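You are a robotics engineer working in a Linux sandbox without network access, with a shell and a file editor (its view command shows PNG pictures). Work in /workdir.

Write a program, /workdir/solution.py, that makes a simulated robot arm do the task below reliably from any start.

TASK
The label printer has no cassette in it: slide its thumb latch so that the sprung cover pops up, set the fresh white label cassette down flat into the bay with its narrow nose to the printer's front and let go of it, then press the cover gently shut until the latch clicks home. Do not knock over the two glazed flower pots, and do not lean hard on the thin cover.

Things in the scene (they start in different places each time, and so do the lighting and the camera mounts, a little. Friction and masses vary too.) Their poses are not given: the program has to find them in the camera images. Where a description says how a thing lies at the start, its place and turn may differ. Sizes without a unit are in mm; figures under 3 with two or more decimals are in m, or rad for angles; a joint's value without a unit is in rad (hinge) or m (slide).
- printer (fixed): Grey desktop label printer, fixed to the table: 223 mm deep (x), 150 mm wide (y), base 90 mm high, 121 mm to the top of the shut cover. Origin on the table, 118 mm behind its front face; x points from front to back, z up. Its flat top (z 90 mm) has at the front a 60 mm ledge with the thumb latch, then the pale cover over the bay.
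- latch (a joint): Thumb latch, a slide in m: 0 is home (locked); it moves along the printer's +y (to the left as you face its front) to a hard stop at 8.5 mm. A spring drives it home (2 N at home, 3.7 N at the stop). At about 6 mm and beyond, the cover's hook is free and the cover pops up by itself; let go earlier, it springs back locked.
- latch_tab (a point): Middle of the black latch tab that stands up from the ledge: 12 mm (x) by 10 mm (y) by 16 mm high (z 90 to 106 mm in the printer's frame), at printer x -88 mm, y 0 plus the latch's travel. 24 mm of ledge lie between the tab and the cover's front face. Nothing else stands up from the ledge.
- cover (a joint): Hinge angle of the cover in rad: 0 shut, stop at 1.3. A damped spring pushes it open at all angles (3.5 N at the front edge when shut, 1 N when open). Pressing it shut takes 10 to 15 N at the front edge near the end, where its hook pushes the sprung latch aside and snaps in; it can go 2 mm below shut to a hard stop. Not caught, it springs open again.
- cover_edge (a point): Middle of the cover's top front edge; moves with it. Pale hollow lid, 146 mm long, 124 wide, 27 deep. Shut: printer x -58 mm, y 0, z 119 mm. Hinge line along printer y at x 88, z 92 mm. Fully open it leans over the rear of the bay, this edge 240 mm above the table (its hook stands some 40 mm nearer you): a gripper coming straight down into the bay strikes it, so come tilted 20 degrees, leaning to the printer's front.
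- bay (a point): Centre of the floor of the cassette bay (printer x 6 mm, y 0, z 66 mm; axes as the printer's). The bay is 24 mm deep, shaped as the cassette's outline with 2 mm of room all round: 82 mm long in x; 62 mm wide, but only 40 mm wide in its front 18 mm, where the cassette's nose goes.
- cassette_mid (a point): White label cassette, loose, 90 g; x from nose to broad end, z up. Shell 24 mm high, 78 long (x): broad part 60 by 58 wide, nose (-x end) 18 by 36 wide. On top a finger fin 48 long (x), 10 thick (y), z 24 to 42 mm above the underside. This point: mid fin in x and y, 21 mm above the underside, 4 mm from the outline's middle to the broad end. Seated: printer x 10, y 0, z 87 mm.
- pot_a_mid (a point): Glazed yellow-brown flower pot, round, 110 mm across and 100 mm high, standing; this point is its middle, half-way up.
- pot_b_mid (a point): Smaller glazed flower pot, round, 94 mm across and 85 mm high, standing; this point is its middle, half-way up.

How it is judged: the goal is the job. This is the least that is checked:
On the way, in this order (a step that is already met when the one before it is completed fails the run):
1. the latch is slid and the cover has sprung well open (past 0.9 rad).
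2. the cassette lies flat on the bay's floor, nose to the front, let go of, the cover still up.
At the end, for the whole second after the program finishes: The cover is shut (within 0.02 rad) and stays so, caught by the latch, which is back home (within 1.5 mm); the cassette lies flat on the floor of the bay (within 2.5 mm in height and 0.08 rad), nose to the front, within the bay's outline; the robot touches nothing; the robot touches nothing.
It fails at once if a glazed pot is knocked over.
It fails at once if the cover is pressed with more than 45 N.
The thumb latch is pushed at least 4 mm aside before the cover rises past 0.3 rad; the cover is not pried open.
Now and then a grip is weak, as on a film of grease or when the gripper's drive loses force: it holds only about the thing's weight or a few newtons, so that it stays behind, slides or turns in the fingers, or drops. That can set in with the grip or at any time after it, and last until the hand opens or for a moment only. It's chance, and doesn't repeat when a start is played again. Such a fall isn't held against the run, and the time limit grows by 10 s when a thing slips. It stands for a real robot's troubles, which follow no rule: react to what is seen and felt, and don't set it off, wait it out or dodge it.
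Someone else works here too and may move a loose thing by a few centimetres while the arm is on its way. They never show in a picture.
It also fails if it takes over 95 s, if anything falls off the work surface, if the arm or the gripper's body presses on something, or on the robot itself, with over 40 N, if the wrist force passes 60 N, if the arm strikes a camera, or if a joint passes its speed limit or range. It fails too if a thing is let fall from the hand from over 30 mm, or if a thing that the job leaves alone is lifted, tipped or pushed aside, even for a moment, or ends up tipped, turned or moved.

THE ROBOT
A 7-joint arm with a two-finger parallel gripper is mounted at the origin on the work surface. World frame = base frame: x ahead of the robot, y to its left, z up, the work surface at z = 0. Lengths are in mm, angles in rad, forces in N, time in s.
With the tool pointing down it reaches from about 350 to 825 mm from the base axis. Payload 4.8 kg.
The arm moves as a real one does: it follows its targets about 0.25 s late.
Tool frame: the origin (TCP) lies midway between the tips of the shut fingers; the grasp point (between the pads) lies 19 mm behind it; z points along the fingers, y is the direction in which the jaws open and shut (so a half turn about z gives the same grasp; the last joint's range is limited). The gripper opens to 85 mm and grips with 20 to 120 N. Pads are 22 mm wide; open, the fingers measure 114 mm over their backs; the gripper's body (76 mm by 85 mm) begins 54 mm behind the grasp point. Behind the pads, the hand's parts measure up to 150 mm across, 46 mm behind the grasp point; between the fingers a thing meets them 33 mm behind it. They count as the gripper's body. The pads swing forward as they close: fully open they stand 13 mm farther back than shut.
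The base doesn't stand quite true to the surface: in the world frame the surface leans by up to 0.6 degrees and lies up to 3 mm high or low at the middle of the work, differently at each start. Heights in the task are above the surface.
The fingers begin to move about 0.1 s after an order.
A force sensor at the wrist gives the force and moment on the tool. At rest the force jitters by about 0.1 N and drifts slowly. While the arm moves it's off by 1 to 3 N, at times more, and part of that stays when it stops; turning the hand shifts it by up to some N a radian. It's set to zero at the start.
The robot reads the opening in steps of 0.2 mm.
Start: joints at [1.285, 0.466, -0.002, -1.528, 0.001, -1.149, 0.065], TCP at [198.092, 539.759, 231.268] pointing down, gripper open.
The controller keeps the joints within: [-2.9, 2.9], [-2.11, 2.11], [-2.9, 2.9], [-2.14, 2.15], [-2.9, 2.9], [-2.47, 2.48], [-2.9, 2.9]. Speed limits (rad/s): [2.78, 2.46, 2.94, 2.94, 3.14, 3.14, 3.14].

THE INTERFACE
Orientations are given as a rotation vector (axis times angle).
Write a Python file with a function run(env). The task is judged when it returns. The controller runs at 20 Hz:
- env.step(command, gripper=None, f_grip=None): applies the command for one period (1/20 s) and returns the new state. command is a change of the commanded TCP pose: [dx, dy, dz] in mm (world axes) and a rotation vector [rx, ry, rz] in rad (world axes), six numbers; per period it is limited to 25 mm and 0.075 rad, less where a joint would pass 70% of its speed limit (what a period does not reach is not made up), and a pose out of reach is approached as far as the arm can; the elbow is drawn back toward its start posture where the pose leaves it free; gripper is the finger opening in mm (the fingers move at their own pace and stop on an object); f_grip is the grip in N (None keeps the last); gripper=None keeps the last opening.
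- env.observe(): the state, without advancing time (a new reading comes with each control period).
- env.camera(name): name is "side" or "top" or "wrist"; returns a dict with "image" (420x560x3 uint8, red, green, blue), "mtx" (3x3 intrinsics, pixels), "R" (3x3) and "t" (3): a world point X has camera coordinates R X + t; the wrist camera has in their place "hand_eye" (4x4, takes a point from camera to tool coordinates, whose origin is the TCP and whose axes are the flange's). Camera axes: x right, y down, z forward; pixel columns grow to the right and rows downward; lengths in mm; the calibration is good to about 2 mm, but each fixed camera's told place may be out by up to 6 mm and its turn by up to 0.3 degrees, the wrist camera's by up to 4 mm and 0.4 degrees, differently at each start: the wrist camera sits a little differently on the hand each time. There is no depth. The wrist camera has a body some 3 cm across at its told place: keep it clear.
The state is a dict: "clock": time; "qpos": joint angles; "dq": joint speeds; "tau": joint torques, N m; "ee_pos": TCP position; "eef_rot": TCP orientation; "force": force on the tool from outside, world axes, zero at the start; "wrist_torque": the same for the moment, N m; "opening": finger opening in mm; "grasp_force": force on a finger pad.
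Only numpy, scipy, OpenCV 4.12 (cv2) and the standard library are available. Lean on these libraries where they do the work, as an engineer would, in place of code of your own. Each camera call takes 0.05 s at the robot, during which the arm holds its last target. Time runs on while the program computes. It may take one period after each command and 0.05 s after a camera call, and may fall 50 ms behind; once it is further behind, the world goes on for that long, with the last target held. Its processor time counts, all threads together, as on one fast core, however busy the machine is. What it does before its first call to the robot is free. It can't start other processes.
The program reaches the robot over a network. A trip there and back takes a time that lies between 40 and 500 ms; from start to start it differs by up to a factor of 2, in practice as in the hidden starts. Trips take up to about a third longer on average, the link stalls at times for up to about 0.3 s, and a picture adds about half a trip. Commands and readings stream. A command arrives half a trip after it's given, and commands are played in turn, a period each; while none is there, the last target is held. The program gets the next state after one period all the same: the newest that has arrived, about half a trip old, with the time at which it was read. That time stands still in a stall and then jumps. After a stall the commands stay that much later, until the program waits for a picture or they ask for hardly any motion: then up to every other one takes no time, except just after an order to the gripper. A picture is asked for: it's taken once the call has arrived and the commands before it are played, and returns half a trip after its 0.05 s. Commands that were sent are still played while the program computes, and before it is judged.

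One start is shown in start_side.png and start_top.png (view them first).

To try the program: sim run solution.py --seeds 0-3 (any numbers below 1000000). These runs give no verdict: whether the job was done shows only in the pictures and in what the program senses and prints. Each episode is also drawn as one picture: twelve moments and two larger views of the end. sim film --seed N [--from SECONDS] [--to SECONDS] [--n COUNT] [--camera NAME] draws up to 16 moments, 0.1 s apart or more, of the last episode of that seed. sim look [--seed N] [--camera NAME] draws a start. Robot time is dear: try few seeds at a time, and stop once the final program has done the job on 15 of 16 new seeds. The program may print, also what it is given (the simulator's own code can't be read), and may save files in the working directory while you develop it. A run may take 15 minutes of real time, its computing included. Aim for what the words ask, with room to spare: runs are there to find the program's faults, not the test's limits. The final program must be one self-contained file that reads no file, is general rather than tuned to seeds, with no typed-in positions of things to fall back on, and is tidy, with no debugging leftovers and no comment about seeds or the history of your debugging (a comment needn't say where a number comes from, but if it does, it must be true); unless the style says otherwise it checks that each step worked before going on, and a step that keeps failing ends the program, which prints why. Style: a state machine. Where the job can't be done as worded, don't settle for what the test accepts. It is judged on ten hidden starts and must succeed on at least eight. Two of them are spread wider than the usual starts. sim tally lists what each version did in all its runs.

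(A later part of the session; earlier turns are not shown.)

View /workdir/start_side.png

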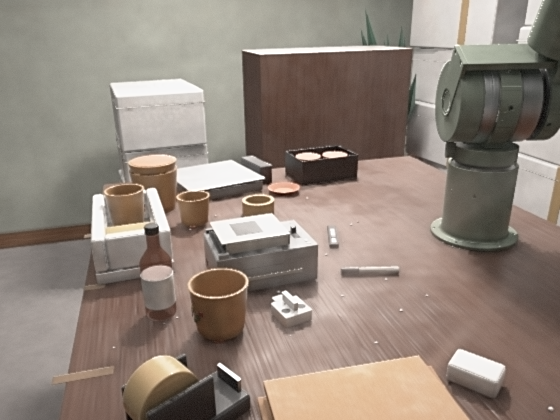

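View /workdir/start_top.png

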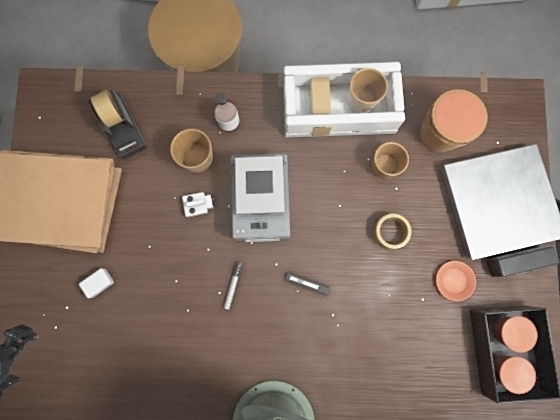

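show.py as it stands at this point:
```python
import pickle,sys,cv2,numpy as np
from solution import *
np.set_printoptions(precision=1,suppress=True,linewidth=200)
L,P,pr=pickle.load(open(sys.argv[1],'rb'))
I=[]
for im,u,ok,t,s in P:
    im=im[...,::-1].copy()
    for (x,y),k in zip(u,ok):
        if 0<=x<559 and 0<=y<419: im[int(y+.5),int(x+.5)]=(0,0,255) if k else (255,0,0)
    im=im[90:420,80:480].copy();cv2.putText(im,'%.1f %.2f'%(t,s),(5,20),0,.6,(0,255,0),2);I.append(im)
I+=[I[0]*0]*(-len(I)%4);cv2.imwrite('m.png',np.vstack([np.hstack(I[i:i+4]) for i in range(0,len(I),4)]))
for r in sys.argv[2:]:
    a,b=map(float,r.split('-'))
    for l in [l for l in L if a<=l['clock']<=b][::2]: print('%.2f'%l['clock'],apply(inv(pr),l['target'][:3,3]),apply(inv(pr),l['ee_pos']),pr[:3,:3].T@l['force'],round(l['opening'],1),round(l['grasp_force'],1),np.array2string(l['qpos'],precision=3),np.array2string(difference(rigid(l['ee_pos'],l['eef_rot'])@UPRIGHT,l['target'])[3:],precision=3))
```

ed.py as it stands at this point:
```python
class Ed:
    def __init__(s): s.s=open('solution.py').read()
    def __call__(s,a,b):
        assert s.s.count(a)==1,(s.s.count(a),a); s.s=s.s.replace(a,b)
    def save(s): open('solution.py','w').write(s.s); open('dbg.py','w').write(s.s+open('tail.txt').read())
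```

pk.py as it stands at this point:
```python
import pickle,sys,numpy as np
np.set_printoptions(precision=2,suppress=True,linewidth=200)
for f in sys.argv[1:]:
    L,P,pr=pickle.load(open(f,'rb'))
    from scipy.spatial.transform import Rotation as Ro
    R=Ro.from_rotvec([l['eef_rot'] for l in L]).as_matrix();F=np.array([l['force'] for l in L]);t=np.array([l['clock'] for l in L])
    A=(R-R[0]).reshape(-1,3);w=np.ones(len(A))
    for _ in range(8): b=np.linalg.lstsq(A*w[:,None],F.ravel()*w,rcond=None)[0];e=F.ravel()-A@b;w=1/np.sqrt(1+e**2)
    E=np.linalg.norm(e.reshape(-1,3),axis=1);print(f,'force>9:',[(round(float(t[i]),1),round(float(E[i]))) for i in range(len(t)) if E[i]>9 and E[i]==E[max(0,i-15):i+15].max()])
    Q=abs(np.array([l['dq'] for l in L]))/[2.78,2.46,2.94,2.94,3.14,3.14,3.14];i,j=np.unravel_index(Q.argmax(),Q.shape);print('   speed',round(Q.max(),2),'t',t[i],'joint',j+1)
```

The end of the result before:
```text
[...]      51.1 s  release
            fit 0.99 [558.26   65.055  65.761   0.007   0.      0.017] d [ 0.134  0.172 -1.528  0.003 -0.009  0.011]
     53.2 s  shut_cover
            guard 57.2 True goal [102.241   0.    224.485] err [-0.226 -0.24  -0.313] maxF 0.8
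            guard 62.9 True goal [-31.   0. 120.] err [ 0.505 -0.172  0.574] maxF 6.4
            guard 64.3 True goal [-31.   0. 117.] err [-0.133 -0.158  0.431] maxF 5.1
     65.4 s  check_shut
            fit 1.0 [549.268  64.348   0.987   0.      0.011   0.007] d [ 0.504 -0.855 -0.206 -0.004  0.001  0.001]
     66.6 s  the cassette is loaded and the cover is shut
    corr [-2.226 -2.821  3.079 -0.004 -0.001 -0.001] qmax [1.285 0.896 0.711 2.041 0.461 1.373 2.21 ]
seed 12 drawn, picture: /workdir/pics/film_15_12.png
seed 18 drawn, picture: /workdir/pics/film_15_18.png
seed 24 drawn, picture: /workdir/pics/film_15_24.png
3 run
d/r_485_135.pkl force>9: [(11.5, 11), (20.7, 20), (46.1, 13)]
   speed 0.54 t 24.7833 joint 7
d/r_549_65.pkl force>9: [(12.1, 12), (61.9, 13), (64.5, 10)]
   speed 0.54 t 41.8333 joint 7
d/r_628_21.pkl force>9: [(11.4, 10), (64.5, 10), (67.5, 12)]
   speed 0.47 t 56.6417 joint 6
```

```bash
cd /workdir; python3 show.py d/r_549_65.pkl; python3 -c "
import cv2;cv2.imwrite('m2.png',cv2.resize(cv2.imread('m.png')[330:660,:1200],None,fx=1.5,fy=1.5))"; python3 show.py d/r_628_21.pkl 24-29 | cut -c1-85; python3 -c "
import cv2,numpy as np;cv2.imwrite('m.png',np.vstack([cv2.resize(cv2.imread('m.png')[330:990],(1800,742)),cv2.imread('m2.png')]))"
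```

View /workdir/m.png

```text
24.03 [-69.  215.9  32.9] [-68.9 216.3  30.7] [0.1 0.4 0.5] 26.1 0.0 [ 0.037  0.745  
24.15 [-69.  215.9  32.9] [-68.8 216.3  30.8] [0.  0.4 0.3] 26.1 0.0 [ 0.04   0.746  
24.25 [-69.  215.9  32.9] [-69.  216.3  30.9] [-0.1  0.4  0.3] 26.1 0.0 [ 0.043  0.74
24.34 [-69.  215.9  32.9] [-69.4 216.1  31.2] [0.1 0.4 0.1] 13.9 0.0 [ 0.046  0.746  
24.43 [-69.  215.9  32.9] [-69.4 216.1  31.6] [0.3 0.4 0.2] 9.2 24.8 [ 0.048  0.746  
24.54 [-69.  215.9  33.2] [-69.6 216.   31.9] [-0.1  0.4 -0.4] 9.2 24.8 [ 0.051  0.74
24.62 [-69.  215.9  36.5] [-69.6 216.   32.1] [-0.1  0.2 -0.4] 9.2 24.7 [ 0.053  0.74
24.74 [-69.  215.9  44.2] [-69.5 216.1  32.5] [ 0.2  0.2 -0.3] 9.2 24.7 [ 0.055  0.74
24.83 [-69.  215.9  52.9] [-69.7 216.   32.7] [ 0.3  0.3 -0.3] 9.2 24.7 [ 0.057  0.74
24.95 [-68.9 215.8  58.7] [-70.7 215.6  34.4] [ 0.3  0.3 -1.1] 9.2 24.7 [ 0.06   0.74
25.04 [-68.9 215.8  59.9] [-70.8 215.5  39.5] [ 0.5  0.5 -0.9] 9.2 24.7 [ 0.062  0.73
25.14 [-68.9 215.8  59.9] [-69.6 216.   48.6] [ 0.   0.6 -0.4] 9.2 24.7 [ 0.064  0.72
25.24 [-68.9 215.8  59.9] [-67.8 216.8  57.5] [0.1 0.3 0.3] 9.2 24.7 [ 0.067  0.71   
25.34 [-68.9 215.8  59.9] [-67.  217.1  62.2] [-0.1  0.6  0. ] 9.2 24.7 [ 0.069  0.70
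25.64 [-68.9 215.8  60.6] [-67.8 216.7  63.1] [-0.1  0.5 -0.3] 9.2 24.7 [ 0.074  0.70
25.74 [-68.9 215.8  65.2] [-68.  216.6  62.6] [ 0.1  0.8 -0. ] 9.2 24.7 [ 0.075  0.70
25.84 [-68.9 215.8  77. ] [-68.6 216.5  61.6] [ 0.1  0.6 -0.3] 9.2 24.7 [ 0.076  0.70
25.94 [-68.9 215.8  97. ] [-69.4 216.   61.5] [ 0.4  0.4 -0.5] 9.2 24.7 [ 0.077  0.70
26.03 [-68.9 215.8 120.8] [-71.1 215.3  62.4] [-0.2  0.4 -0.9] 9.2 24.7 [ 0.078  0.70
26.14 [-68.8 215.8 140.7] [-72.7 214.6  70.5] [-0.8  0.2 -1.5] 9.2 24.7 [ 0.081  0.69
26.24 [-68.8 215.8 152.6] [-71.8 215.   89. ] [-0.2  0.7 -1. ] 9.2 24.7 [ 0.083  0.66
26.34 [-68.8 215.8 157.1] [-69.5 216.  113.3] [-0.   0.  -0.1] 9.2 23.0 [ 0.086  0.63
26.44 [-68.8 215.8 157.8] [-67.4 217.  135.5] [ 0.2 -0.  -0.1] 9.2 22.0 [ 0.088  0.60
26.52 [-69.  215.5 157.8] [-66.6 217.4 148.6] [-0.5  0.3  0.5] 9.2 22.0 [ 0.09   0.59
26.64 [-70.1 213.4 157.8] [-67.2 217.1 156.3] [-0.3  0.   0.1] 9.2 22.0 [ 0.092  0.58
26.74 [-72.9 207.8 157.8] [-68.5 216.4 157. ] [-0.3  0.3 -0.3] 9.2 22.0 [ 0.093  0.58
26.83 [-77.8 198.3 157.9] [-69.6 215.7 157.1] [ 0.2  0.6 -0.5] 9.2 22.0 [ 0.093  0.58
26.94 [-83.8 186.5 157.9] [-72.2 214.2 156.9] [-0.1  1.2 -0.2] 9.2 22.0 [ 0.092  0.58
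27.03 [-89.4 175.5 157.9] [-73.7 209.3 156.6] [-0.7  0.6 -0.2] 9.2 22.0 [ 0.082  0.58
27.14 [-93.3 167.9 157.9] [-76.2 201.9 157.1] [ 0.2  0.7 -0.9] 9.2 22.0 [ 0.06   0.58
27.23 [-95.2 164.2 157.9] [-79.  194.2 158.4] [-0.  -0.1 -1. ] 9.2 22.0 [ 0.037  0.57
27.33 [-95.7 163.2 157.9] [-83.8 184.9 159.1] [-0.6 -0.2 -0.9] 9.2 22.0 [ 0.014  0.57
27.44 [-95.7 163.1 157.8] [-88.1 176.9 159.5] [-0.  -0.6 -0.2] 9.2 22.0 [-0.004  0.57
27.54 [-95.7 163.1 155.6] [-90.5 172.4 159.6] [ 0.3 -0.7 -0.5] 9.2 22.0 [-0.012  0.57
27.64 [-95.8 163.1 147.8] [-92.2 168.9 158.9] [ 0.2 -0.4 -0.4] 9.2 22.0 [-0.014  0.57
27.74 [-95.8 163.1 131.7] [-94.6 167.4 157.7] [-0.1 -0.5 -0. ] 9.2 22.0 [-0.015  0.57
27.84 [-95.8 163.1 108.9] [-96.3 166.5 156.5] [-0.  -0.1  0. ] 9.2 22.0 [-0.015  0.57
27.94 [-95.8 163.1  86.2] [-94.4 164.8 152.8] [ 0.1 -0.4  0.2] 9.2 22.0 [-0.015  0.57
28.04 [-95.9 163.1  70.1] [-91.1 162.5 140.1] [ 0.2 -1.2  0.7] 9.2 22.0 [-0.014  0.59
28.14 [-95.9 163.1  62.2] [-91.8 161.2 118.6] [-0.1 -0.5 -0.6] 9.2 22.0 [-0.011  0.62
28.24 [-95.9 163.1  60.1] [-93.9 160.4  95.2] [ 0.1 -0.4 -1.3] 9.2 22.0 [-0.008  0.65
28.34 [-95.9 163.1  60. ] [-96.  160.4  76.4] [-0.6 -0.1 -0.8] 9.2 22.0 [-0.005  0.68
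28.44 [-95.9 163.1  60. ] [-97.2 161.2  65.5] [-0.4 -0.7 -1.8] 9.2 22.0 [-0.002  0.69
28.54 [-95.9 163.1  60. ] [-96.6 162.2  62.2] [ 0.  -0.5 -1. ] 9.2 22.0 [ 0.001  0.70
28.63 [-95.9 163.1  60. ] [-95.9 163.   62.1] [-0.1 -0.6 -0.4] 9.2 22.0 [ 0.003  0.70
28.74 [-95.9 163.1  60. ] [-95.8 163.3  62. ] [-0.1 -0.8 -0.6] 9.2 22.0 [ 0.005  0.70
```

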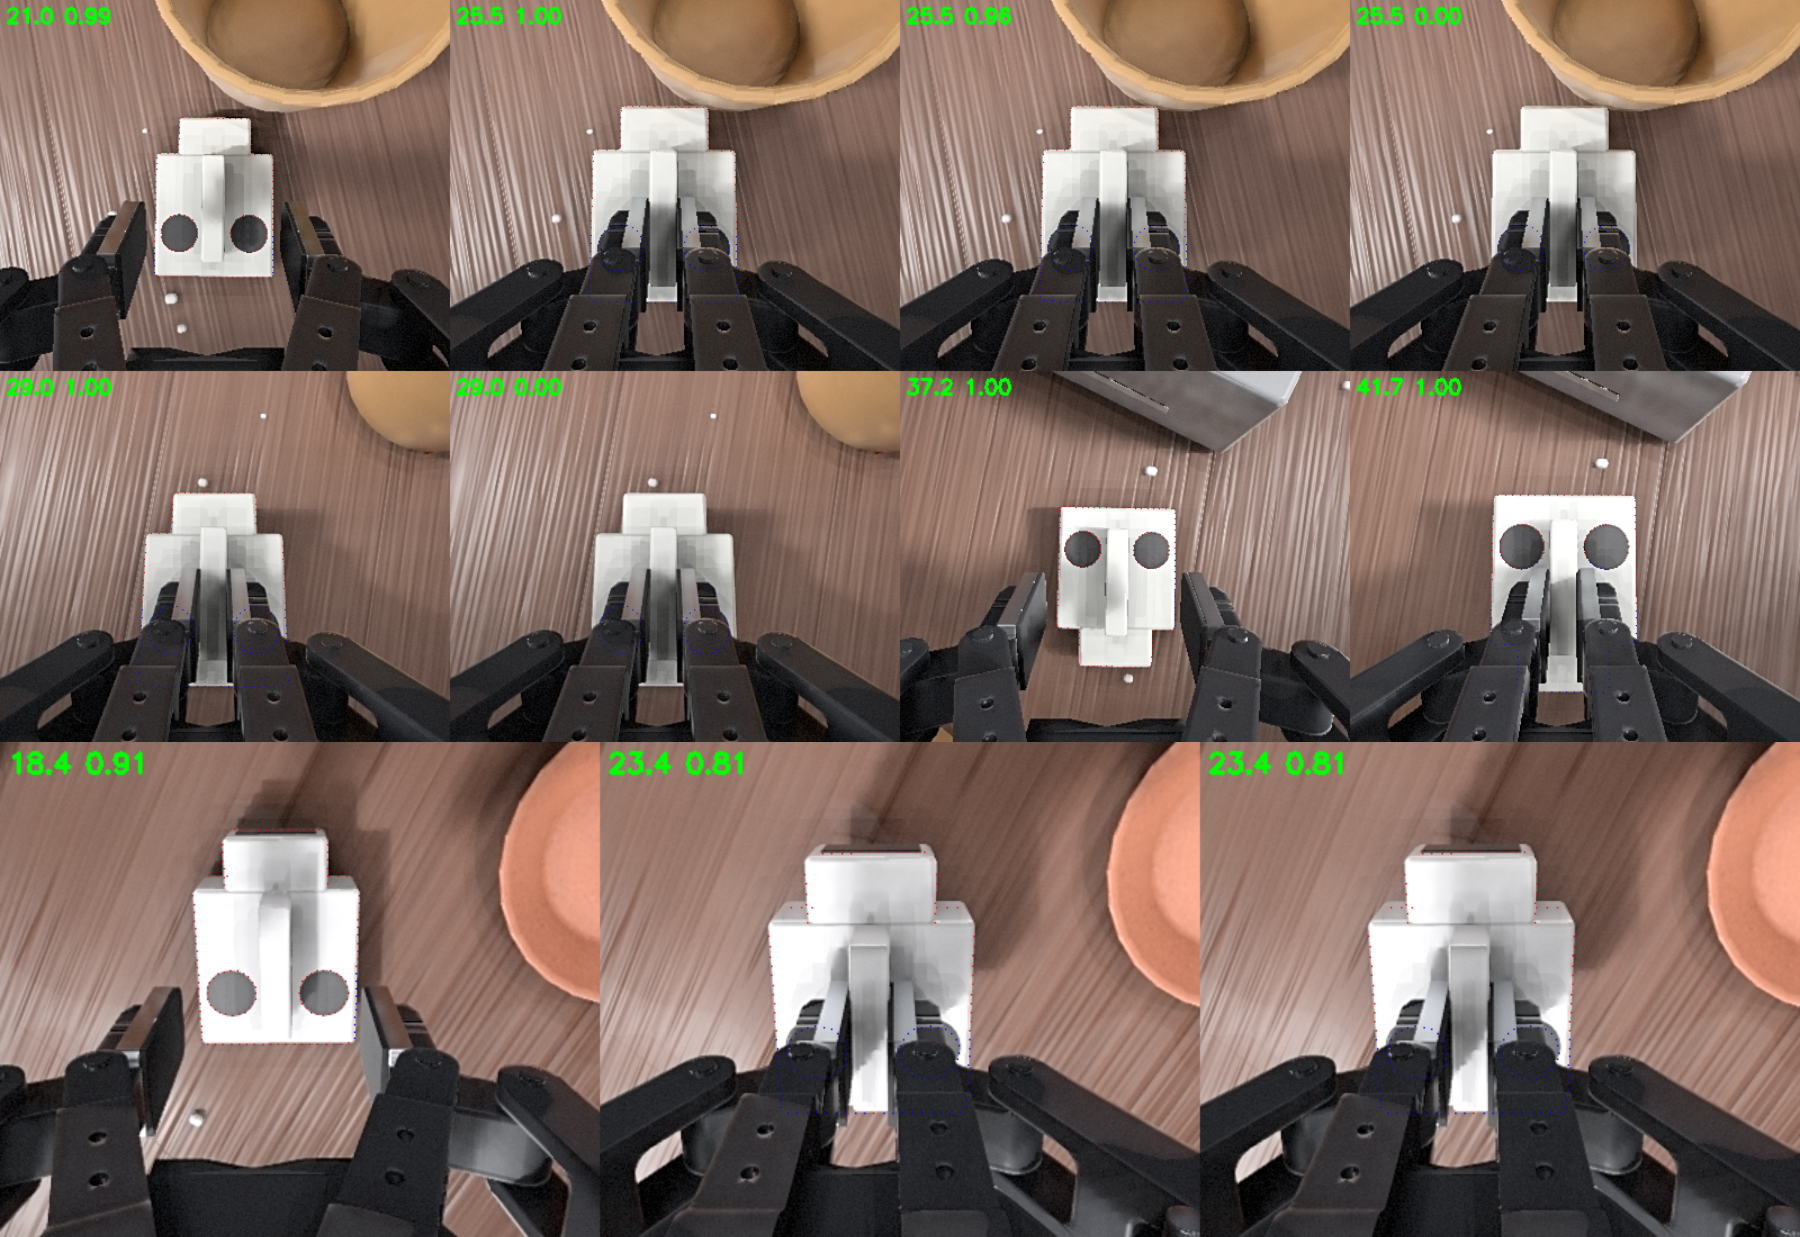

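```bash
cd /workdir; python3 - <<'E'
from ed import Ed
R=Ed()
R('''    """Reels and silhouette from an eye point: where a side face shows, its lower edge counts."""''','''    """Reels and white outline from an eye point: where a side face shows, its lower edge counts,
    except at the nose's tip, which is black."""''')
R('''axis=1) > 0
    return join([(points''','''axis=1) > 0
    facing &= points[:, 0] > OUTLINE[:, 0].min()
    return join([(points''')
R('''    def route(self''','''    def sidestep(self, hand, spheres):
        """The hand shifted, if need be, to where it can rise without brushing a pot's wide rim."""
        options = [rigid([x, y, 0], [0, 0, 0]) @ hand for x, y in np.vstack([[0, 0], 12 * circle(8), 25 * circle(8)])]
        return max(options, key=lambda option: min(self.clearance([option], spheres), 4.0))

    def route(self''')
R('''        arm.move(raised(goal, 30), speed=100)
''','''        lifted = raised(goal, 30)
        if not on_printer(self.printer, self.cassette):
            lifted = self.scene.sidestep(lifted, hand_spheres(grip.width, self.held))
        arm.move(lifted, speed=100)
''')
R('''        self.scene = Scene(self.printer, self.scene.pots, self.scene.free_space)
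''','''        dx, dy = (self.printer - self.scene.printer)[:2, 3]     # the top camera's error, shared by the pots
        pots = [(x + dx, y + dy, radius) for x, y, radius in self.scene.pots]
        self.scene = Scene(self.printer, pots, self.scene.free_space)
''')
R.save()
E
rm d/r_*; sim run dbg.py --seeds 2,3,4,6,7,18 > o.txt; grep -v "fit \(1.0\|0.9\|0.8\)\|guard.*True" o.txt; python3 pk.py d/r_*
```

```text
seed 2: ran (50.15 s, 0.08 s of it while the program computed)
  peaks (forces smoothed over 0.04 s; joint_speed as a share of its limit): {'wrist_N': 14.72, 'joint_speed': 0.48}; upsets: ['cassette was moved 19 mm at 14.8 s']
  printed:
      0.0 s  survey
      0.3 s  locate_printer
      5.0 s  unlatch
     13.6 s  find_cassette
     15.6 s  approach
     17.4 s  grasp
     22.1 s  carry
     25.0 s  insert
            settle (0.6,) True 26.1 1.8
     33.5 s  release
     35.3 s  shut_cover
     47.5 s  check_shut
     48.8 s  the cassette is loaded and the cover is shut
    corr [ 3.878  0.824  2.323  0.005 -0.     0.   ] qmax [1.285 0.772 0.481 1.953 0.256 1.458 0.414]
seed 3: ran (51.19 s, 0.08 s of it while the program computed)
  peaks (forces smoothed over 0.04 s; joint_speed as a share of its limit): {'wrist_N': 13.85, 'joint_speed': 0.48}; upsets: ['cassette was moved 25 mm at 4.7 s']
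  printed:
      0.0 s  survey
      0.2 s  locate_printer
      3.9 s  unlatch
     12.6 s  find_cassette
     15.3 s  approach
     17.5 s  grasp
     22.0 s  carry
     25.9 s  insert
            settle (0.6,) True 27.1 1.8
     34.3 s  release
     36.1 s  shut_cover
     48.7 s  check_shut
     49.9 s  the cassette is loaded and the cover is shut
    corr [ 0.696  0.258  0.262 -0.001 -0.001 -0.   ] qmax [1.285 0.721 0.723 2.129 0.343 1.286 0.663]
seed 4: ran (52.89 s, 0.08 s of it while the program computed)
  peaks (forces smoothed over 0.04 s; joint_speed as a share of its limit): {'wrist_N': 13.23, 'joint_speed': 0.46}
  printed:
      0.0 s  survey
      0.1 s  locate_printer
      4.4 s  unlatch
     13.1 s  find_cassette
     16.7 s  approach
     18.3 s  grasp
     22.7 s  carry
     27.9 s  insert
     35.8 s  release
     37.7 s  shut_cover
     50.4 s  check_shut
     51.6 s  the cassette is loaded and the cover is shut
    corr [ 0.277  0.207  5.168 -0.004 -0.001 -0.   ] qmax [1.285 0.938 0.635 2.131 0.482 1.305 2.012]
seed 6: ran (51.91 s, 0.13 s of it while the program computed)
  peaks (forces smoothed over 0.04 s; joint_speed as a share of its limit): {'wrist_N': 12.5, 'joint_speed': 0.48}
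  printed:
      0.0 s  survey
      0.2 s  locate_printer
            settle (0.6,) True 3.0 2.2
      5.7 s  unlatch
     14.3 s  find_cassette
     17.4 s  approach
     19.0 s  grasp
     23.7 s  carry
     27.5 s  insert
     35.0 s  release
     37.0 s  shut_cover
     49.3 s  check_shut
     50.5 s  the cassette is loaded and the cover is shut
    corr [ 0.907  1.455 -1.322 -0.002 -0.    -0.001] qmax [1.285 0.847 0.483 2.037 0.314 1.388 1.584]
seed 7: ran (51.58 s, 0.07 s of it while the program computed)
  peaks (forces smoothed over 0.04 s; joint_speed as a share of its limit): {'wrist_N': 15.01, 'joint_speed': 0.52}
  printed:
      0.0 s  survey
      0.2 s  locate_printer
            settle (0.6,) True 2.6 2.4
      5.3 s  unlatch
     14.3 s  find_cassette
     17.4 s  approach
     19.1 s  grasp
     23.7 s  carry
     28.2 s  insert
     35.6 s  release
     37.5 s  shut_cover
     49.3 s  check_shut
     50.2 s  the cassette is loaded and the cover is shut
    corr [ 1.153 -0.979  1.088 -0.004 -0.001 -0.   ] qmax [1.285 0.626 0.673 2.123 0.659 1.303 1.633]
seed 18: ran (78.16 s, 0.23 s of it while the program computed)
  peaks (forces smoothed over 0.04 s; joint_speed as a share of its limit): {'wrist_N': 12.49, 'joint_speed': 0.47}; upsets: ['cassette was moved 35 mm at 14.6 s']
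  printed:
      0.0 s  survey
      0.2 s  locate_printer
      4.2 s  unlatch
     13.0 s  find_cassette
     16.5 s  approach
     21.1 s  grasp
     25.2 s  the cassette slipped out of the fingers
     25.2 s  recover
     27.1 s  approach
     29.4 s  grasp
            fit 0.0 [614.431 246.913  34.857  -1.79   -0.004   0.006] d [ 0.  0.  0. -0. -0.  0.]
     33.9 s  set_down
            fit 0.0 [581.38  205.267  32.596  -1.758  -0.003  -0.001] d [ 0. -0. -0. -0. -0.  0.]
     38.6 s  approach
     43.4 s  grasp
     48.0 s  carry
     51.8 s  insert
            settle (0.6,) True 53.0 2.0
     60.8 s  release
     62.7 s  shut_cover
     75.4 s  check_shut
     76.8 s  the cassette is loaded and the cover is shut
    corr [ 3.149  0.847 -0.796  0.002 -0.     0.001] qmax [1.285 1.169 0.8   1.935 0.514 1.46  2.407]
seed 2 drawn, picture: /workdir/pics/film_21_2.png
seed 3 drawn, picture: /workdir/pics/film_21_3.png
seed 4 drawn, picture: /workdir/pics/film_21_4.png
seed 6 drawn, picture: /workdir/pics/film_21_6.png
seed 7 drawn, picture: /workdir/pics/film_21_7.png
seed 18 drawn, picture: /workdir/pics/film_21_18.png
6 run
d/r_516_72.pkl force>9: [(9.7, 11), (11.4, 13), (46.6, 13)]
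   speed 0.46 t 38.475 joint 6
d/r_520_155.pkl force>9: [(10.7, 13), (12.7, 13), (45.9, 15), (48.1, 11)]
   speed 0.52 t 16.0417 joint 7
d/r_529_37.pkl force>9: [(11.0, 14), (45.0, 13)]
   speed 0.48 t 36.95 joint 6
d/r_575_-25.pkl force>9: [(12.7, 12), (45.6, 13), (48.3, 12)]
   speed 0.48 t 37.7917 joint 6
d/r_612_-133.pkl force>9: [(12.0, 9), (44.0, 14)]
   speed 0.48 t 36.1833 joint 6
d/r_628_21.pkl force>9: [(11.4, 10), (32.8, 18), (72.0, 10), (74.5, 13)]
   speed 0.47 t 63.5417 joint 6
```

```bash
cd /workdir; python3 show.py d/r_628_21.pkl 23.9-25.6 | cut -c1-75; grep -A1 "release" o.txt | grep fit; grep "guard.*goal \[ *[0-9]\.[0-9]* \|guard.*117\. \|guard.*117\.\]\|9.5" o.txt | grep guard; sim film --seed 18 --from 23 --to 34 --n 12 --camera wrist
```

```text
23.94 [-69.  215.9  29.9] [-69.  216.3  30.6] [0.1 0.4 0.2] 26.1 0.0 [ 0.03
24.03 [-69.  215.9  29.9] [-68.9 216.3  30.6] [0.  0.4 0.4] 26.1 0.0 [ 0.03
24.15 [-69.  215.9  32.9] [-68.8 216.3  30.8] [0.1 0.4 0.3] 26.1 0.0 [ 0.03
24.25 [-69.  215.9  32.9] [-68.8 216.3  30.8] [-0.   0.4  0.2] 26.1 0.0 [ 0
24.34 [-69.  215.9  32.9] [-69.2 216.2  31.1] [0.1 0.4 0.1] 21.4 0.0 [ 0.04
24.43 [-69.  215.9  32.9] [-69.4 216.1  31.4] [0.7 0.2 2.7] 9.2 25.2 [ 0.04
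24.54 [-69.  215.9  32.9] [-69.5 216.1  31.8] [-0.1  0.4 -0.3] 9.2 24.8 [ 0
24.62 [-69.2 215.4  34.2] [-69.6 216.   32. ] [ 0.   0.3 -0.4] 9.2 24.7 [ 0
24.74 [-70.4 213.1  39.9] [-69.5 216.1  32.3] [ 0.1  0.2 -0.2] 9.8 8.7 [ 0.
24.83 [-72.3 209.7  48.7] [-69.5 216.1  32.6] [ 0.3  0.3 -0.2] 9.8 7.8 [ 0.
24.95 [-73.9 206.6  56.4] [-70.5 215.2  33.1] [ 0.3  0.4 -0.8] 9.8 7.6 [ 0.
25.04 [-74.5 205.4  59.7] [-70.5 214.2  36.9] [ 0.5  0.5 -0.8] 9.8 6.4 [ 0.
25.14 [-74.6 205.3  59.9] [-68.9 213.5  46.3] [0.8 0.8 0.3] 7.6 0.0 [ 0.058
25.24 [-74.6 205.3  59.9] [-68.8 211.9  56.5] [0.2 0.3 0.9] 0.0 0.0 [ 0.058
25.34 [-74.6 205.3  60.4] [-70.3 209.4  62.7] [-0.3  0.5  0.7] 0.0 0.0 [ 0.
25.44 [-74.6 205.3  63.6] [-71.5 207.4  64. ] [-0.1  0.6  0.1] 4.7 0.0 [ 0.
25.54 [-74.6 205.3  72. ] [-71.8 205.9  63.8] [0.1 0.4 0.4] 19.5 0.0 [ 0.05
            fit 0.99 [ 621.117 -135.748   62.667   -0.287   -0.014    0.002] d [-0.369  0.522 -1.669 -0.002 -0.013 -0.003]
            fit 0.99 [538.359  37.887  61.267   0.054   0.012   0.016] d [ 0.123  0.534 -2.246 -0.002  0.006  0.013]
            fit 0.96 [525.338  68.95   66.917  -0.292  -0.033  -0.019] d [-1.127 -0.503 -2.234  0.001 -0.026 -0.015]
            fit 0.98 [583.809 -25.601  65.649  -0.089  -0.037  -0.003] d [-1.475 -0.061 -1.974 -0.002 -0.028 -0.   ]
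            fit 0.93 [528.392 152.568  66.851  -0.196  -0.02   -0.011] d [-0.548 -0.576 -1.878 -0.003 -0.027 -0.012]
            fit 0.99 [636.842  17.432  66.882  -0.296  -0.017  -0.002] d [-0.851 -0.612 -1.409 -0.001 -0.019 -0.002]
            guard 9.5 True goal [-94. -15.  96.] err [0.111 0.219 0.67 ] maxF 4.5
            guard 11.4 True goal [-94.   -9.5  96. ] err [-0.049 -0.298  0.681] maxF 2.8
            guard 30.1 True goal [  7.914  -0.06  117.176] err [0.031 0.253 0.613] maxF 0.7
            guard 33.4 True goal [ 7.914 -0.06  97.176] err [0.117 0.571 0.472] maxF 0.7
            guard 46.5 True goal [-31.  -0. 117.] err [-0.057  0.208  0.588] maxF 4.7
            guard 10.3 True goal [-94.   -9.5  96. ] err [0.113 0.217 0.702] maxF 3.5
            guard 31.0 True goal [  7.767  -0.017 116.82 ] err [-0.159  0.074  0.214] maxF 0.7
            guard 34.1 True goal [ 7.767 -0.017 96.82 ] err [-0.126  0.095  0.198] maxF 0.6
            guard 47.3 True goal [-31.   0. 117.] err [-0.355  0.235  0.166] maxF 4.1
            guard 10.8 True goal [-94.   -9.5  96. ] err [-0.241  0.093 -0.119] maxF 11.3
            guard 32.2 True goal [  7.441   0.102 118.578] err [-0.582 -0.039  0.174] maxF 0.7
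            guard 35.5 True goal [ 7.441  0.102 98.578] err [0.556 0.449 0.927] maxF 0.5
            guard 49.1 True goal [-31.   0. 117.] err [-0.364  0.485  0.315] maxF 6.2
            guard 12.0 True goal [-94.   -9.5  96. ] err [-0.075 -0.659 -0.082] maxF 2.5
            guard 31.8 True goal [  8.031  -0.014 117.109] err [-0.217 -0.078 -0.187] maxF 0.5
            guard 34.9 True goal [ 8.031 -0.014 97.109] err [-0.242 -0.255 -0.098] maxF 1.0
            guard 48.3 True goal [-31.   0. 117.] err [-0.49  -0.166  0.072] maxF 8.3
            guard 11.9 True goal [-94.   -9.5  96. ] err [-0.382  0.019 -0.24 ] maxF 12.3
            guard 21.0 True goal [   6.849 -453.459   29.423] err [-0.055  0.05   0.204] maxF 0.8
            guard 22.2 True goal [   6.818 -453.463   25.423] err [-0.089  0.174 -0.207] maxF 0.5
            guard 32.3 True goal [  7.684  -0.015 116.444] err [-0.061 -0.122 -0.074] maxF 0.5
            guard 35.5 True goal [ 7.684 -0.015 96.444] err [-0.034 -0.05   0.098] maxF 0.8
            guard 48.3 True goal [-31.  -0. 117.] err [-0.104  0.02   0.108] maxF 5.2
            guard 10.8 True goal [-94.   -9.5  96. ] err [0.444 0.286 0.903] maxF 5.4
            guard 31.2 True goal [-69.506 211.565  33.926] err [0.058 0.431 0.831] maxF 0.9
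            guard 32.4 True goal [-69.511 211.565  29.926] err [0.182 0.592 0.691] maxF 0.6
            guard 57.2 True goal [  7.334   0.002 118.538] err [-0.723 -0.291 -0.224] maxF 0.5
            guard 60.4 True goal [ 7.334  0.002 98.538] err [-1.021 -0.376 -0.354] maxF 0.7
            guard 67.4 True goal [102.241  -0.    224.485] err [-0.995 -0.685  1.452] maxF 0.9
            guard 74.4 True goal [-31.  -0. 117.] err [-0.73  -0.301  0.086] maxF 10.2
picture: /workdir/pics/part_0_18.png
```

```bash
cd /workdir; python3 - <<'E'
from ed import Ed
R=Ed()
R('''        if not self.holds_well():
            return self.set_down
        if self.staging is None:''','''        if arm.state["grasp_force"] < GRIP_FORCE / 2 or not self.holds_well():
            return self.set_down
        if self.staging is None:''')
R('''        seat = self.printer @ pose(SEAT_X, 0, FLOOR_Z)
        self.cassette, support = fit_cassette(arm.look(), seat, (3, 3, 5, 0.02, 0.02, 0.05))
        error = inv(seat) @ self.cassette
        if support > 0.6 and np.abs(error[:3, 3]).max() < 4.5 and lean(error) < 0.1:
            return self.shut_cover
''','''        self.cassette, support = fit_cassette(arm.look(), self.seat(), (3, 3, 5, 0.02, 0.02, 0.05))
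        if support > 0.6 and self.is_seated():
            return self.shut_cover
''')
R('''    def cover_is_up''','''    def is_seated(self):
        """Anywhere but flat on the bay's floor, an end of the cassette stands 24 mm higher."""
        error = inv(self.seat()) @ self.cassette
        return np.all(np.abs(error[:3, 3]) < (4, 4, 6)) and lean(error) < 0.12 and abs(coords(error)[3]) < 0.1

    def cover_is_up''')
R('''    def plan_grasp(self):''','''    def seat(self):
        return self.over_printer(SEAT_X, 0, FLOOR_Z)

    def plan_grasp(self):''')
R('''        arm = self.arm
        on_table = not on_printer(self.printer, self.cassette)
''','''        arm = self.arm
        if self.is_seated():
            self.travel(raised(self.seat() @ LOADING_GRIP.hand, 60), OPEN_WIDE)
            return self.check_seated
        on_table = not on_printer(self.printer, self.cassette)
''')
R('''        """Let go, draw back along the fingers and check how the cassette lies."""''','''        """Let go and draw back along the fingers."""''')
R('''        arm.set_opening(self.grip.looking)
        arm.settle(3.0)
''','''        return self.check_seated

    def check_seated(self):
        arm = self.arm
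        arm.set_opening(LOADING_GRIP.looking)
        arm.settle(3.0)
''')
R.save()
E
cat > fault.txt <<'E'

_st2=Arm.step;DONE=[0]
def step2(self,target=None,trim=0.0,opening=None):
    j=JOB[0]
    if self.carrying and not DONE[0] and j.visits['carry']:
        p=apply(inv(j.printer),self.target[:3,3])
        if eval(FAULT): DONE[0]=1;print('   INJECT',p)
    if 0<DONE[0]<12:
        opening=12. if DONE[0]<8 else 0.;DONE[0]+=1
    _st2(self,target,trim,opening)
Arm.step=step2
E
mk(){ (cat dbg.py; echo "FAULT='$2'"; cat fault.txt) > $1; }; mk fA.py "abs(p[1])<230"; mk fB.py "abs(p[1])<2 and p[0]>-21"; rm d/r_*; (sim run fA.py --seeds 7; sim run fB.py --seeds 6) > o.txt;  grep -v "guard.*True" o.txt
```

```text
seed 7: ran (85.88 s, 0.12 s of it while the program computed)
  peaks (forces smoothed over 0.04 s; joint_speed as a share of its limit): {'wrist_N': 14.94, 'joint_speed': 0.52}
  printed:
      0.0 s  survey
      0.2 s  locate_printer
            settle (0.6,) True 2.6 2.4
            fit 1.0 [505.373 156.247 158.848  -0.205   0.368  -0.001] d [-1.156  0.975 -1.088  0.004  0.001  0.   ]
            fit 1.0 [518.284 156.07    1.778  -0.189  -0.     -0.   ] d [ 0.024  3.655  1.778  0.02  -0.    -0.   ]
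            fit 0.9 [518.353 156.077 120.231  -0.19    0.008  -0.   ] d [ 0.066  0.02  -0.547 -0.     0.008 -0.   ]
      5.3 s  unlatch
     14.3 s  find_cassette
            fit 1.0 [ 440.342 -291.188   -2.402    0.294    0.005    0.   ] d [-0.085 -1.233 -2.402 -0.055  0.005  0.   ]
     17.4 s  approach
            fit 1.0 [ 441.251 -290.756   -2.217    0.295    0.007   -0.   ] d [ 0.996  0.15   0.181  0.002  0.003 -0.   ]
     19.1 s  grasp
            fit 1.0 [ 441.289 -290.119   28.55     0.297    0.006   -0.002] d [ 0.27   0.006  1.023  0.001 -0.002 -0.   ]
            fit 1.0 [ 441.333 -290.105   28.526    0.297    0.008   -0.002] d [ 0.316  0.006  0.998  0.001 -0.    -0.   ]
            fit 1.0 [ 441.314 -290.146   29.985    0.297    0.008   -0.002] d [-0.018 -0.037  1.46  -0.001  0.    -0.   ]
     23.7 s  carry
       INJECT [  -6.255 -223.964  158.868]
     26.5 s  the cassette slipped out of the fingers
     26.5 s  recover
            fit 0.98 [472.006 -33.845  -0.829   0.414   0.013  -0.008] d [-0.726 -0.73  -0.829  0.065  0.013 -0.008]
     27.7 s  find_cassette
            fit 1.0 [472.431 -34.399  -0.047   0.409   0.009   0.001] d [ 0.21  -0.665 -0.047  0.06   0.009  0.001]
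     29.7 s  approach
            fit 1.0 [472.358 -33.512  -0.369   0.41    0.012   0.   ] d [ 0.282  0.842 -0.325  0.001  0.003 -0.001]
     31.4 s  grasp
            fit 1.0 [473.017 -33.354  31.035   0.41    0.011  -0.001] d [ 0.464 -0.06   1.304  0.001 -0.004 -0.001]
            fit 1.0 [473.048 -33.337  30.936   0.41    0.015  -0.001] d [ 0.498 -0.057  1.204  0.001 -0.    -0.001]
            fit 1.0 [473.739 -33.043  32.853   0.411   0.015  -0.001] d [ 0.778 -0.008  1.906  0.    -0.    -0.   ]
     36.0 s  set_down
     36.3 s  the cassette slipped out of the fingers
     36.3 s  recover
            fit 1.0 [470.451 -35.312  -0.391   0.327   0.009  -0.002] d [-0.184  0.746 -0.391 -0.022  0.009 -0.002]
     38.2 s  approach
            fit 1.0 [470.718 -33.767  -0.303   0.328   0.011  -0.001] d [0.749 1.377 0.083 0.001 0.003 0.001]
     40.6 s  grasp
            fit 1.0 [471.366 -33.561  31.107   0.329   0.01   -0.002] d [ 0.001 -0.045  1.136  0.001 -0.005 -0.001]
            fit 1.0 [471.412 -33.545  31.03    0.329   0.014  -0.002] d [ 0.048 -0.044  1.058  0.001 -0.    -0.001]
            fit 1.0 [472.141 -33.304  32.924   0.329   0.014  -0.002] d [ 0.795 -0.012  1.883 -0.001  0.    -0.   ]
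     45.5 s  set_down
            fit 1.0 [469.674 -34.635  32.875   0.973  -0.     -0.001] d [ 0.797  0.007  1.835 -0.001 -0.    -0.   ]
     51.3 s  approach
            fit 1.0 [470.211 -34.677   0.136   0.974   0.008   0.001] d [0.189 0.806 0.439 0.    0.008 0.001]
     53.1 s  grasp
            fit 1.0 [472.072 -34.604  30.513   0.975   0.014  -0.005] d [ 0.452 -0.028  0.293  0.001  0.005 -0.001]
            fit 1.0 [472.007 -34.698  30.58    0.974   0.009  -0.005] d [ 0.338 -0.028  0.361  0.001  0.    -0.001]
            fit 1.0 [471.935 -34.706  31.713   0.975   0.009  -0.005] d [-0.036  0.049  1.134  0.     0.    -0.   ]
     57.9 s  carry
            fit 1.0 [502.254 159.243 134.985  -0.19    0.009   0.001] d [-0.027 -0.043  1.332  0.001  0.    -0.   ]
     62.6 s  insert
            fit 1.0 [518.571 152.294 119.934  -0.196   0.004   0.   ] d [-0.019 -0.046  1.349  0.001  0.    -0.   ]
            fit 1.0 [528.692 152.822  90.763  -0.193   0.007  -0.   ] d [-0.03  -0.039  1.344  0.001  0.    -0.   ]
            fit 1.0 [528.948 152.949  71.089  -0.192   0.008   0.001] d [-0.034 -0.049  1.372  0.001  0.    -0.   ]
     69.9 s  release
     70.8 s  check_seated
            fit 0.98 [528.76  152.559  66.569  -0.191  -0.007  -0.005] d [-0.188 -0.514 -2.163  0.002 -0.015 -0.006]
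     71.7 s  shut_cover
     83.6 s  check_shut
            fit 1.0 [519.721 153.881   1.862  -0.194   0.006   0.001] d [ 0.197 -1.014 -0.799 -0.001 -0.002  0.   ]
     84.5 s  the cassette is loaded and the cover is shut
    corr [ 1.153 -0.979  1.088 -0.004 -0.001 -0.   ] qmax [1.285 0.629 0.674 2.123 0.659 1.303 1.834]
seed 7 drawn, picture: /workdir/pics/film_22_7.png
1 run
seed 6: ran (33.28 s, 0.23 s of it while the program computed)
  peaks (forces smoothed over 0.04 s; joint_speed as a share of its limit): {'wrist_N': 11.07, 'joint_speed': 0.37}
  printed:
      0.0 s  survey
      0.2 s  locate_printer
            settle (0.6,) True 3.0 2.2
            fit 1.0 [559.157 -27.451 161.109  -0.103   0.367  -0.   ] d [-0.904 -1.458  1.321  0.002  0.     0.001]
            fit 1.0 [574.332 -25.973   2.437  -0.086  -0.      0.   ] d [ 1.662  1.71   2.437  0.018 -0.     0.   ]
            fit 0.98 [574.373 -25.965 121.61   -0.085  -0.008  -0.003] d [ 0.034  0.012  0.173  0.001 -0.008 -0.003]
      5.7 s  unlatch
     14.3 s  find_cassette
            fit 1.0 [491.095 373.673   3.124  -0.422  -0.004  -0.003] d [ 0.627  1.477  3.124 -0.073 -0.004 -0.003]
     17.4 s  approach
            fit 1.0 [490.772 373.426   2.672  -0.42   -0.002  -0.004] d [-0.192 -0.357 -0.454  0.002  0.003 -0.001]
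     19.0 s  grasp
            fit 1.0 [491.965 374.776  33.188  -0.418  -0.002   0.001] d [-0.075  0.014  0.363  0.002 -0.002 -0.   ]
            fit 1.0 [492.005 374.757  33.158  -0.418  -0.      0.001] d [-0.031  0.013  0.333  0.002 -0.    -0.   ]
            fit 1.0 [492.054 374.73   34.62   -0.419  -0.      0.001] d [ 0.056 -0.003  1.462 -0.001  0.    -0.   ]
     23.7 s  carry
       INJECT [-20.191   0.734 159.997]
     27.1 s  the cassette slipped out of the fingers
     27.1 s  recover
            fit 0.14 [665.692  46.178   8.111   0.663  -0.      0.001] d [-0.668 -1.79   8.111 -0.035 -0.     0.001]
            fit 0.32 [600.31  -72.244  95.279   0.033   0.332  -0.366] d [ 0.163 -2.368 15.279 -0.142  0.332 -0.366]
     28.4 s  search_from_above
     31.9 s  find_cassette
     31.9 s  giving up: there is no room to grip the cassette where it lies
    corr [ 0.907  1.455 -1.322 -0.002 -0.    -0.001] qmax [1.285 0.847 0.483 2.091 0.314 1.149 1.584]
seed 6 drawn, picture: /workdir/pics/film_23_6.png
1 run
```

View /workdir/pics/film_23_6.png

```bash
cd /workdir; python3 show.py d/r_520*.pkl 35.4-36.6 | cut -c1-75;  python3 show.py d/r_575*.pkl 26.3-27.5 | cut -c1-75; python3 -c "
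import pickle,cv2,glob
P=pickle.load(open(glob.glob('d/r_575*')[0],'rb'))[1];cv2.imwrite('m.png',cv2.resize(P[-1][0][...,::-1],None,fx=2,fy=2))"
```

View /workdir/m.png

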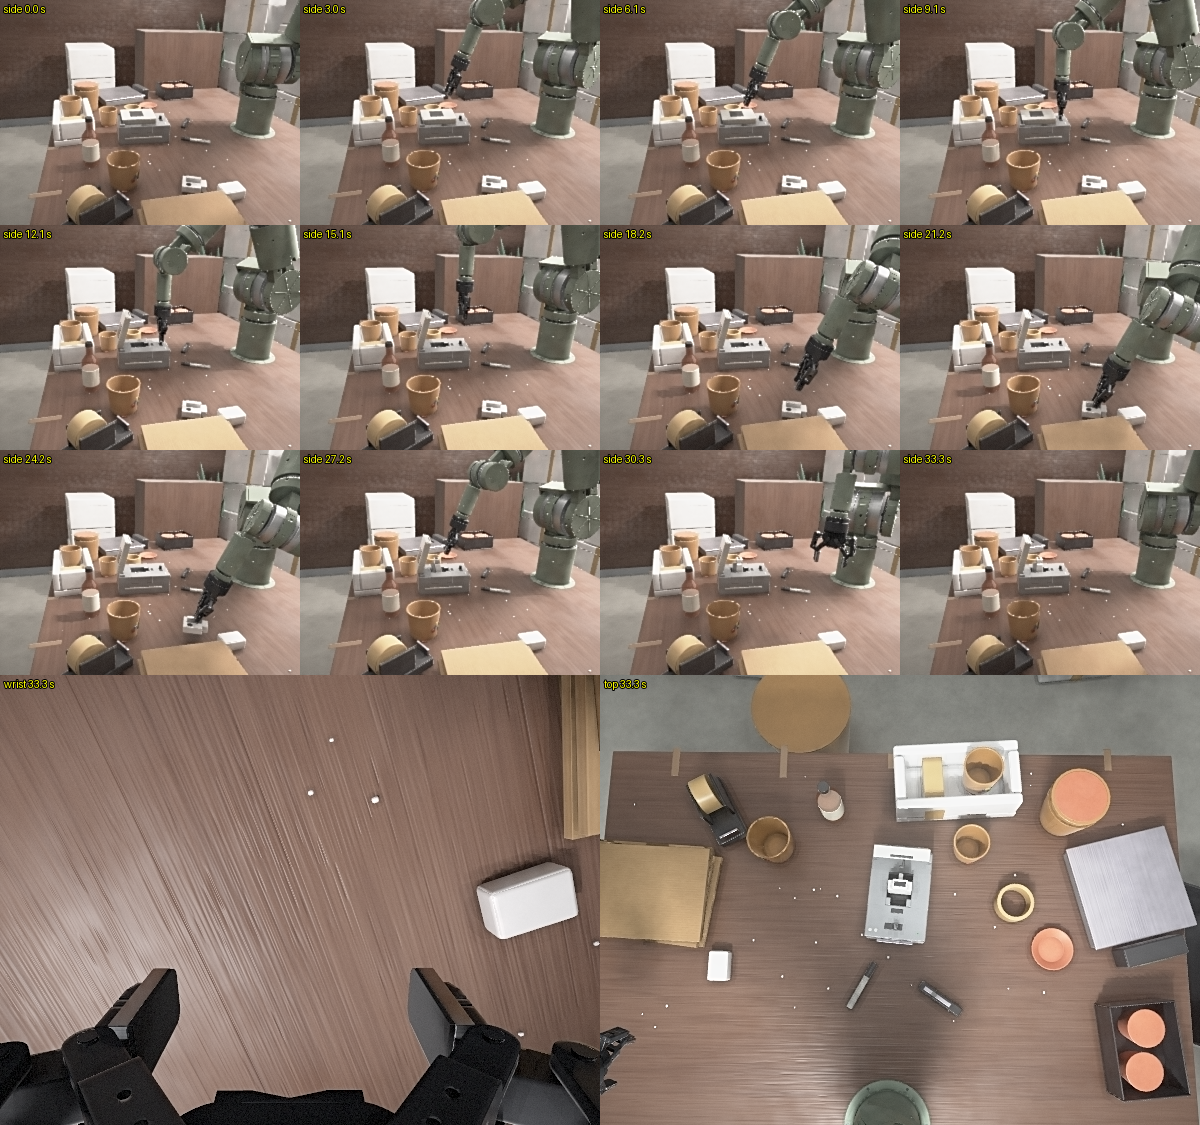

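```text
35.42 [ -11.8 -195.3   53. ] [ -14.5 -195.5   31.6] [ 0.6 -2.5 -0.8] 9.4 24
35.52 [ -11.8 -195.3   53.2] [ -15.7 -195.6   38.1] [ 0.3 -2.1 -1. ] 9.4 24
35.62 [ -11.8 -195.3   53.2] [ -15.7 -196.5   45.7] [ 0.  -1.9 -0.3] 9.4 24
35.73 [ -11.8 -195.3   53.2] [ -13.1 -196.2   51.7] [ 0.1 -1.9 -0.1] 9.4 24
36.00 [ -11.8 -195.3   53.2] [ -11.6 -195.1   54.1] [ 0.3 -2.1 -0.9] 9.4 24
36.10 [ -11.8 -195.3   53.2] [ -11.6 -195.1   54.1] [ 0.5 -2.1 -0.7] 9.8 5.
36.19 [ -11.7 -195.4   53.2] [ -11.4 -195.1   54.2] [ 0.5 -2.1 -0.5] 9.8 3.
36.29 [ -11.6 -195.5   53.2] [ -11.3 -195.3   54.3] [ 0.5 -2.1  0.1] 0.4 0.
36.41 [ -11.6 -195.5   53.3] [ -11.  -195.9   54.4] [ 0.3 -2.2 -0.2] 0.0 0.
36.50 [ -11.5 -195.5   54.8] [ -10.4 -195.2   54. ] [ 0.3 -2.   0.2] 0.5 0.
36.60 [ -11.5 -195.5   60.1] [  -9.6 -193.8   53.1] [ 0.3 -2.  -0.1] 14.5 0
26.30 [-21.4   5.4 160. ] [-38.7  74.4 161.3] [ 2.8 -4.5  0.7] 9.2 25.0 [ 0
26.40 [-20.2   0.7 160. ] [-33.6  53.9 161.1] [ 2.8 -3.9 -0.2] 9.2 25.0 [ 0
26.49 [-20.   0. 160.] [-29.3  35.  160.6] [ 3.1 -4.5  0.5] 9.2 25.0 [ 0.27
26.60 [-20.   0. 160.] [-26.3  15.7 159.6] [ 3.3 -5.   1.1] 9.2 25.0 [ 0.20
26.70 [-20.   0. 160.] [-25.3   4.2 158.7] [ 3.3 -4.5  2. ] 11.9 0.0 [ 0.16
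26.80 [-20.   0. 160.] [-25.4  -1.  157.8] [ 3.3 -4.7  1.8] 11.9 0.0 [ 0.15
26.89 [-20.   0. 160.] [-24.8  -1.1 158.1] [ 3.1 -4.3  1.4] 11.9 0.0 [ 0.14
27.00 [-20.   0. 160.] [-21.7   0.4 160.1] [ 3.3 -4.2  1.3] 11.4 0.0 [ 0.14
27.10 [-20.   0. 160.] [-19.8   1.1 161.5] [ 3.  -3.9  1.7] 0.2 0.0 [ 0.147
27.20 [-20.   -0.  162.6] [-19.3   0.1 162. ] [ 3.1 -4.6  1.8] 0.0 0.0 [ 0.
27.30 [-20.1  -0.  171.5] [-19.5  -0.4 161.5] [ 3.1 -4.3  2.2] 0.5 0.0 [ 0.
27.40 [-20.2  -0.1 177.6] [-19.5  -0.1 160.6] [ 3.  -4.2  1.8] 14.5 0.0 [ 0
27.50 [-20.2  -0.1 178.1] [-19.7   0.1 160.9] [ 3.5 -4.   1.5] 25.9 0.0 [ 0
```

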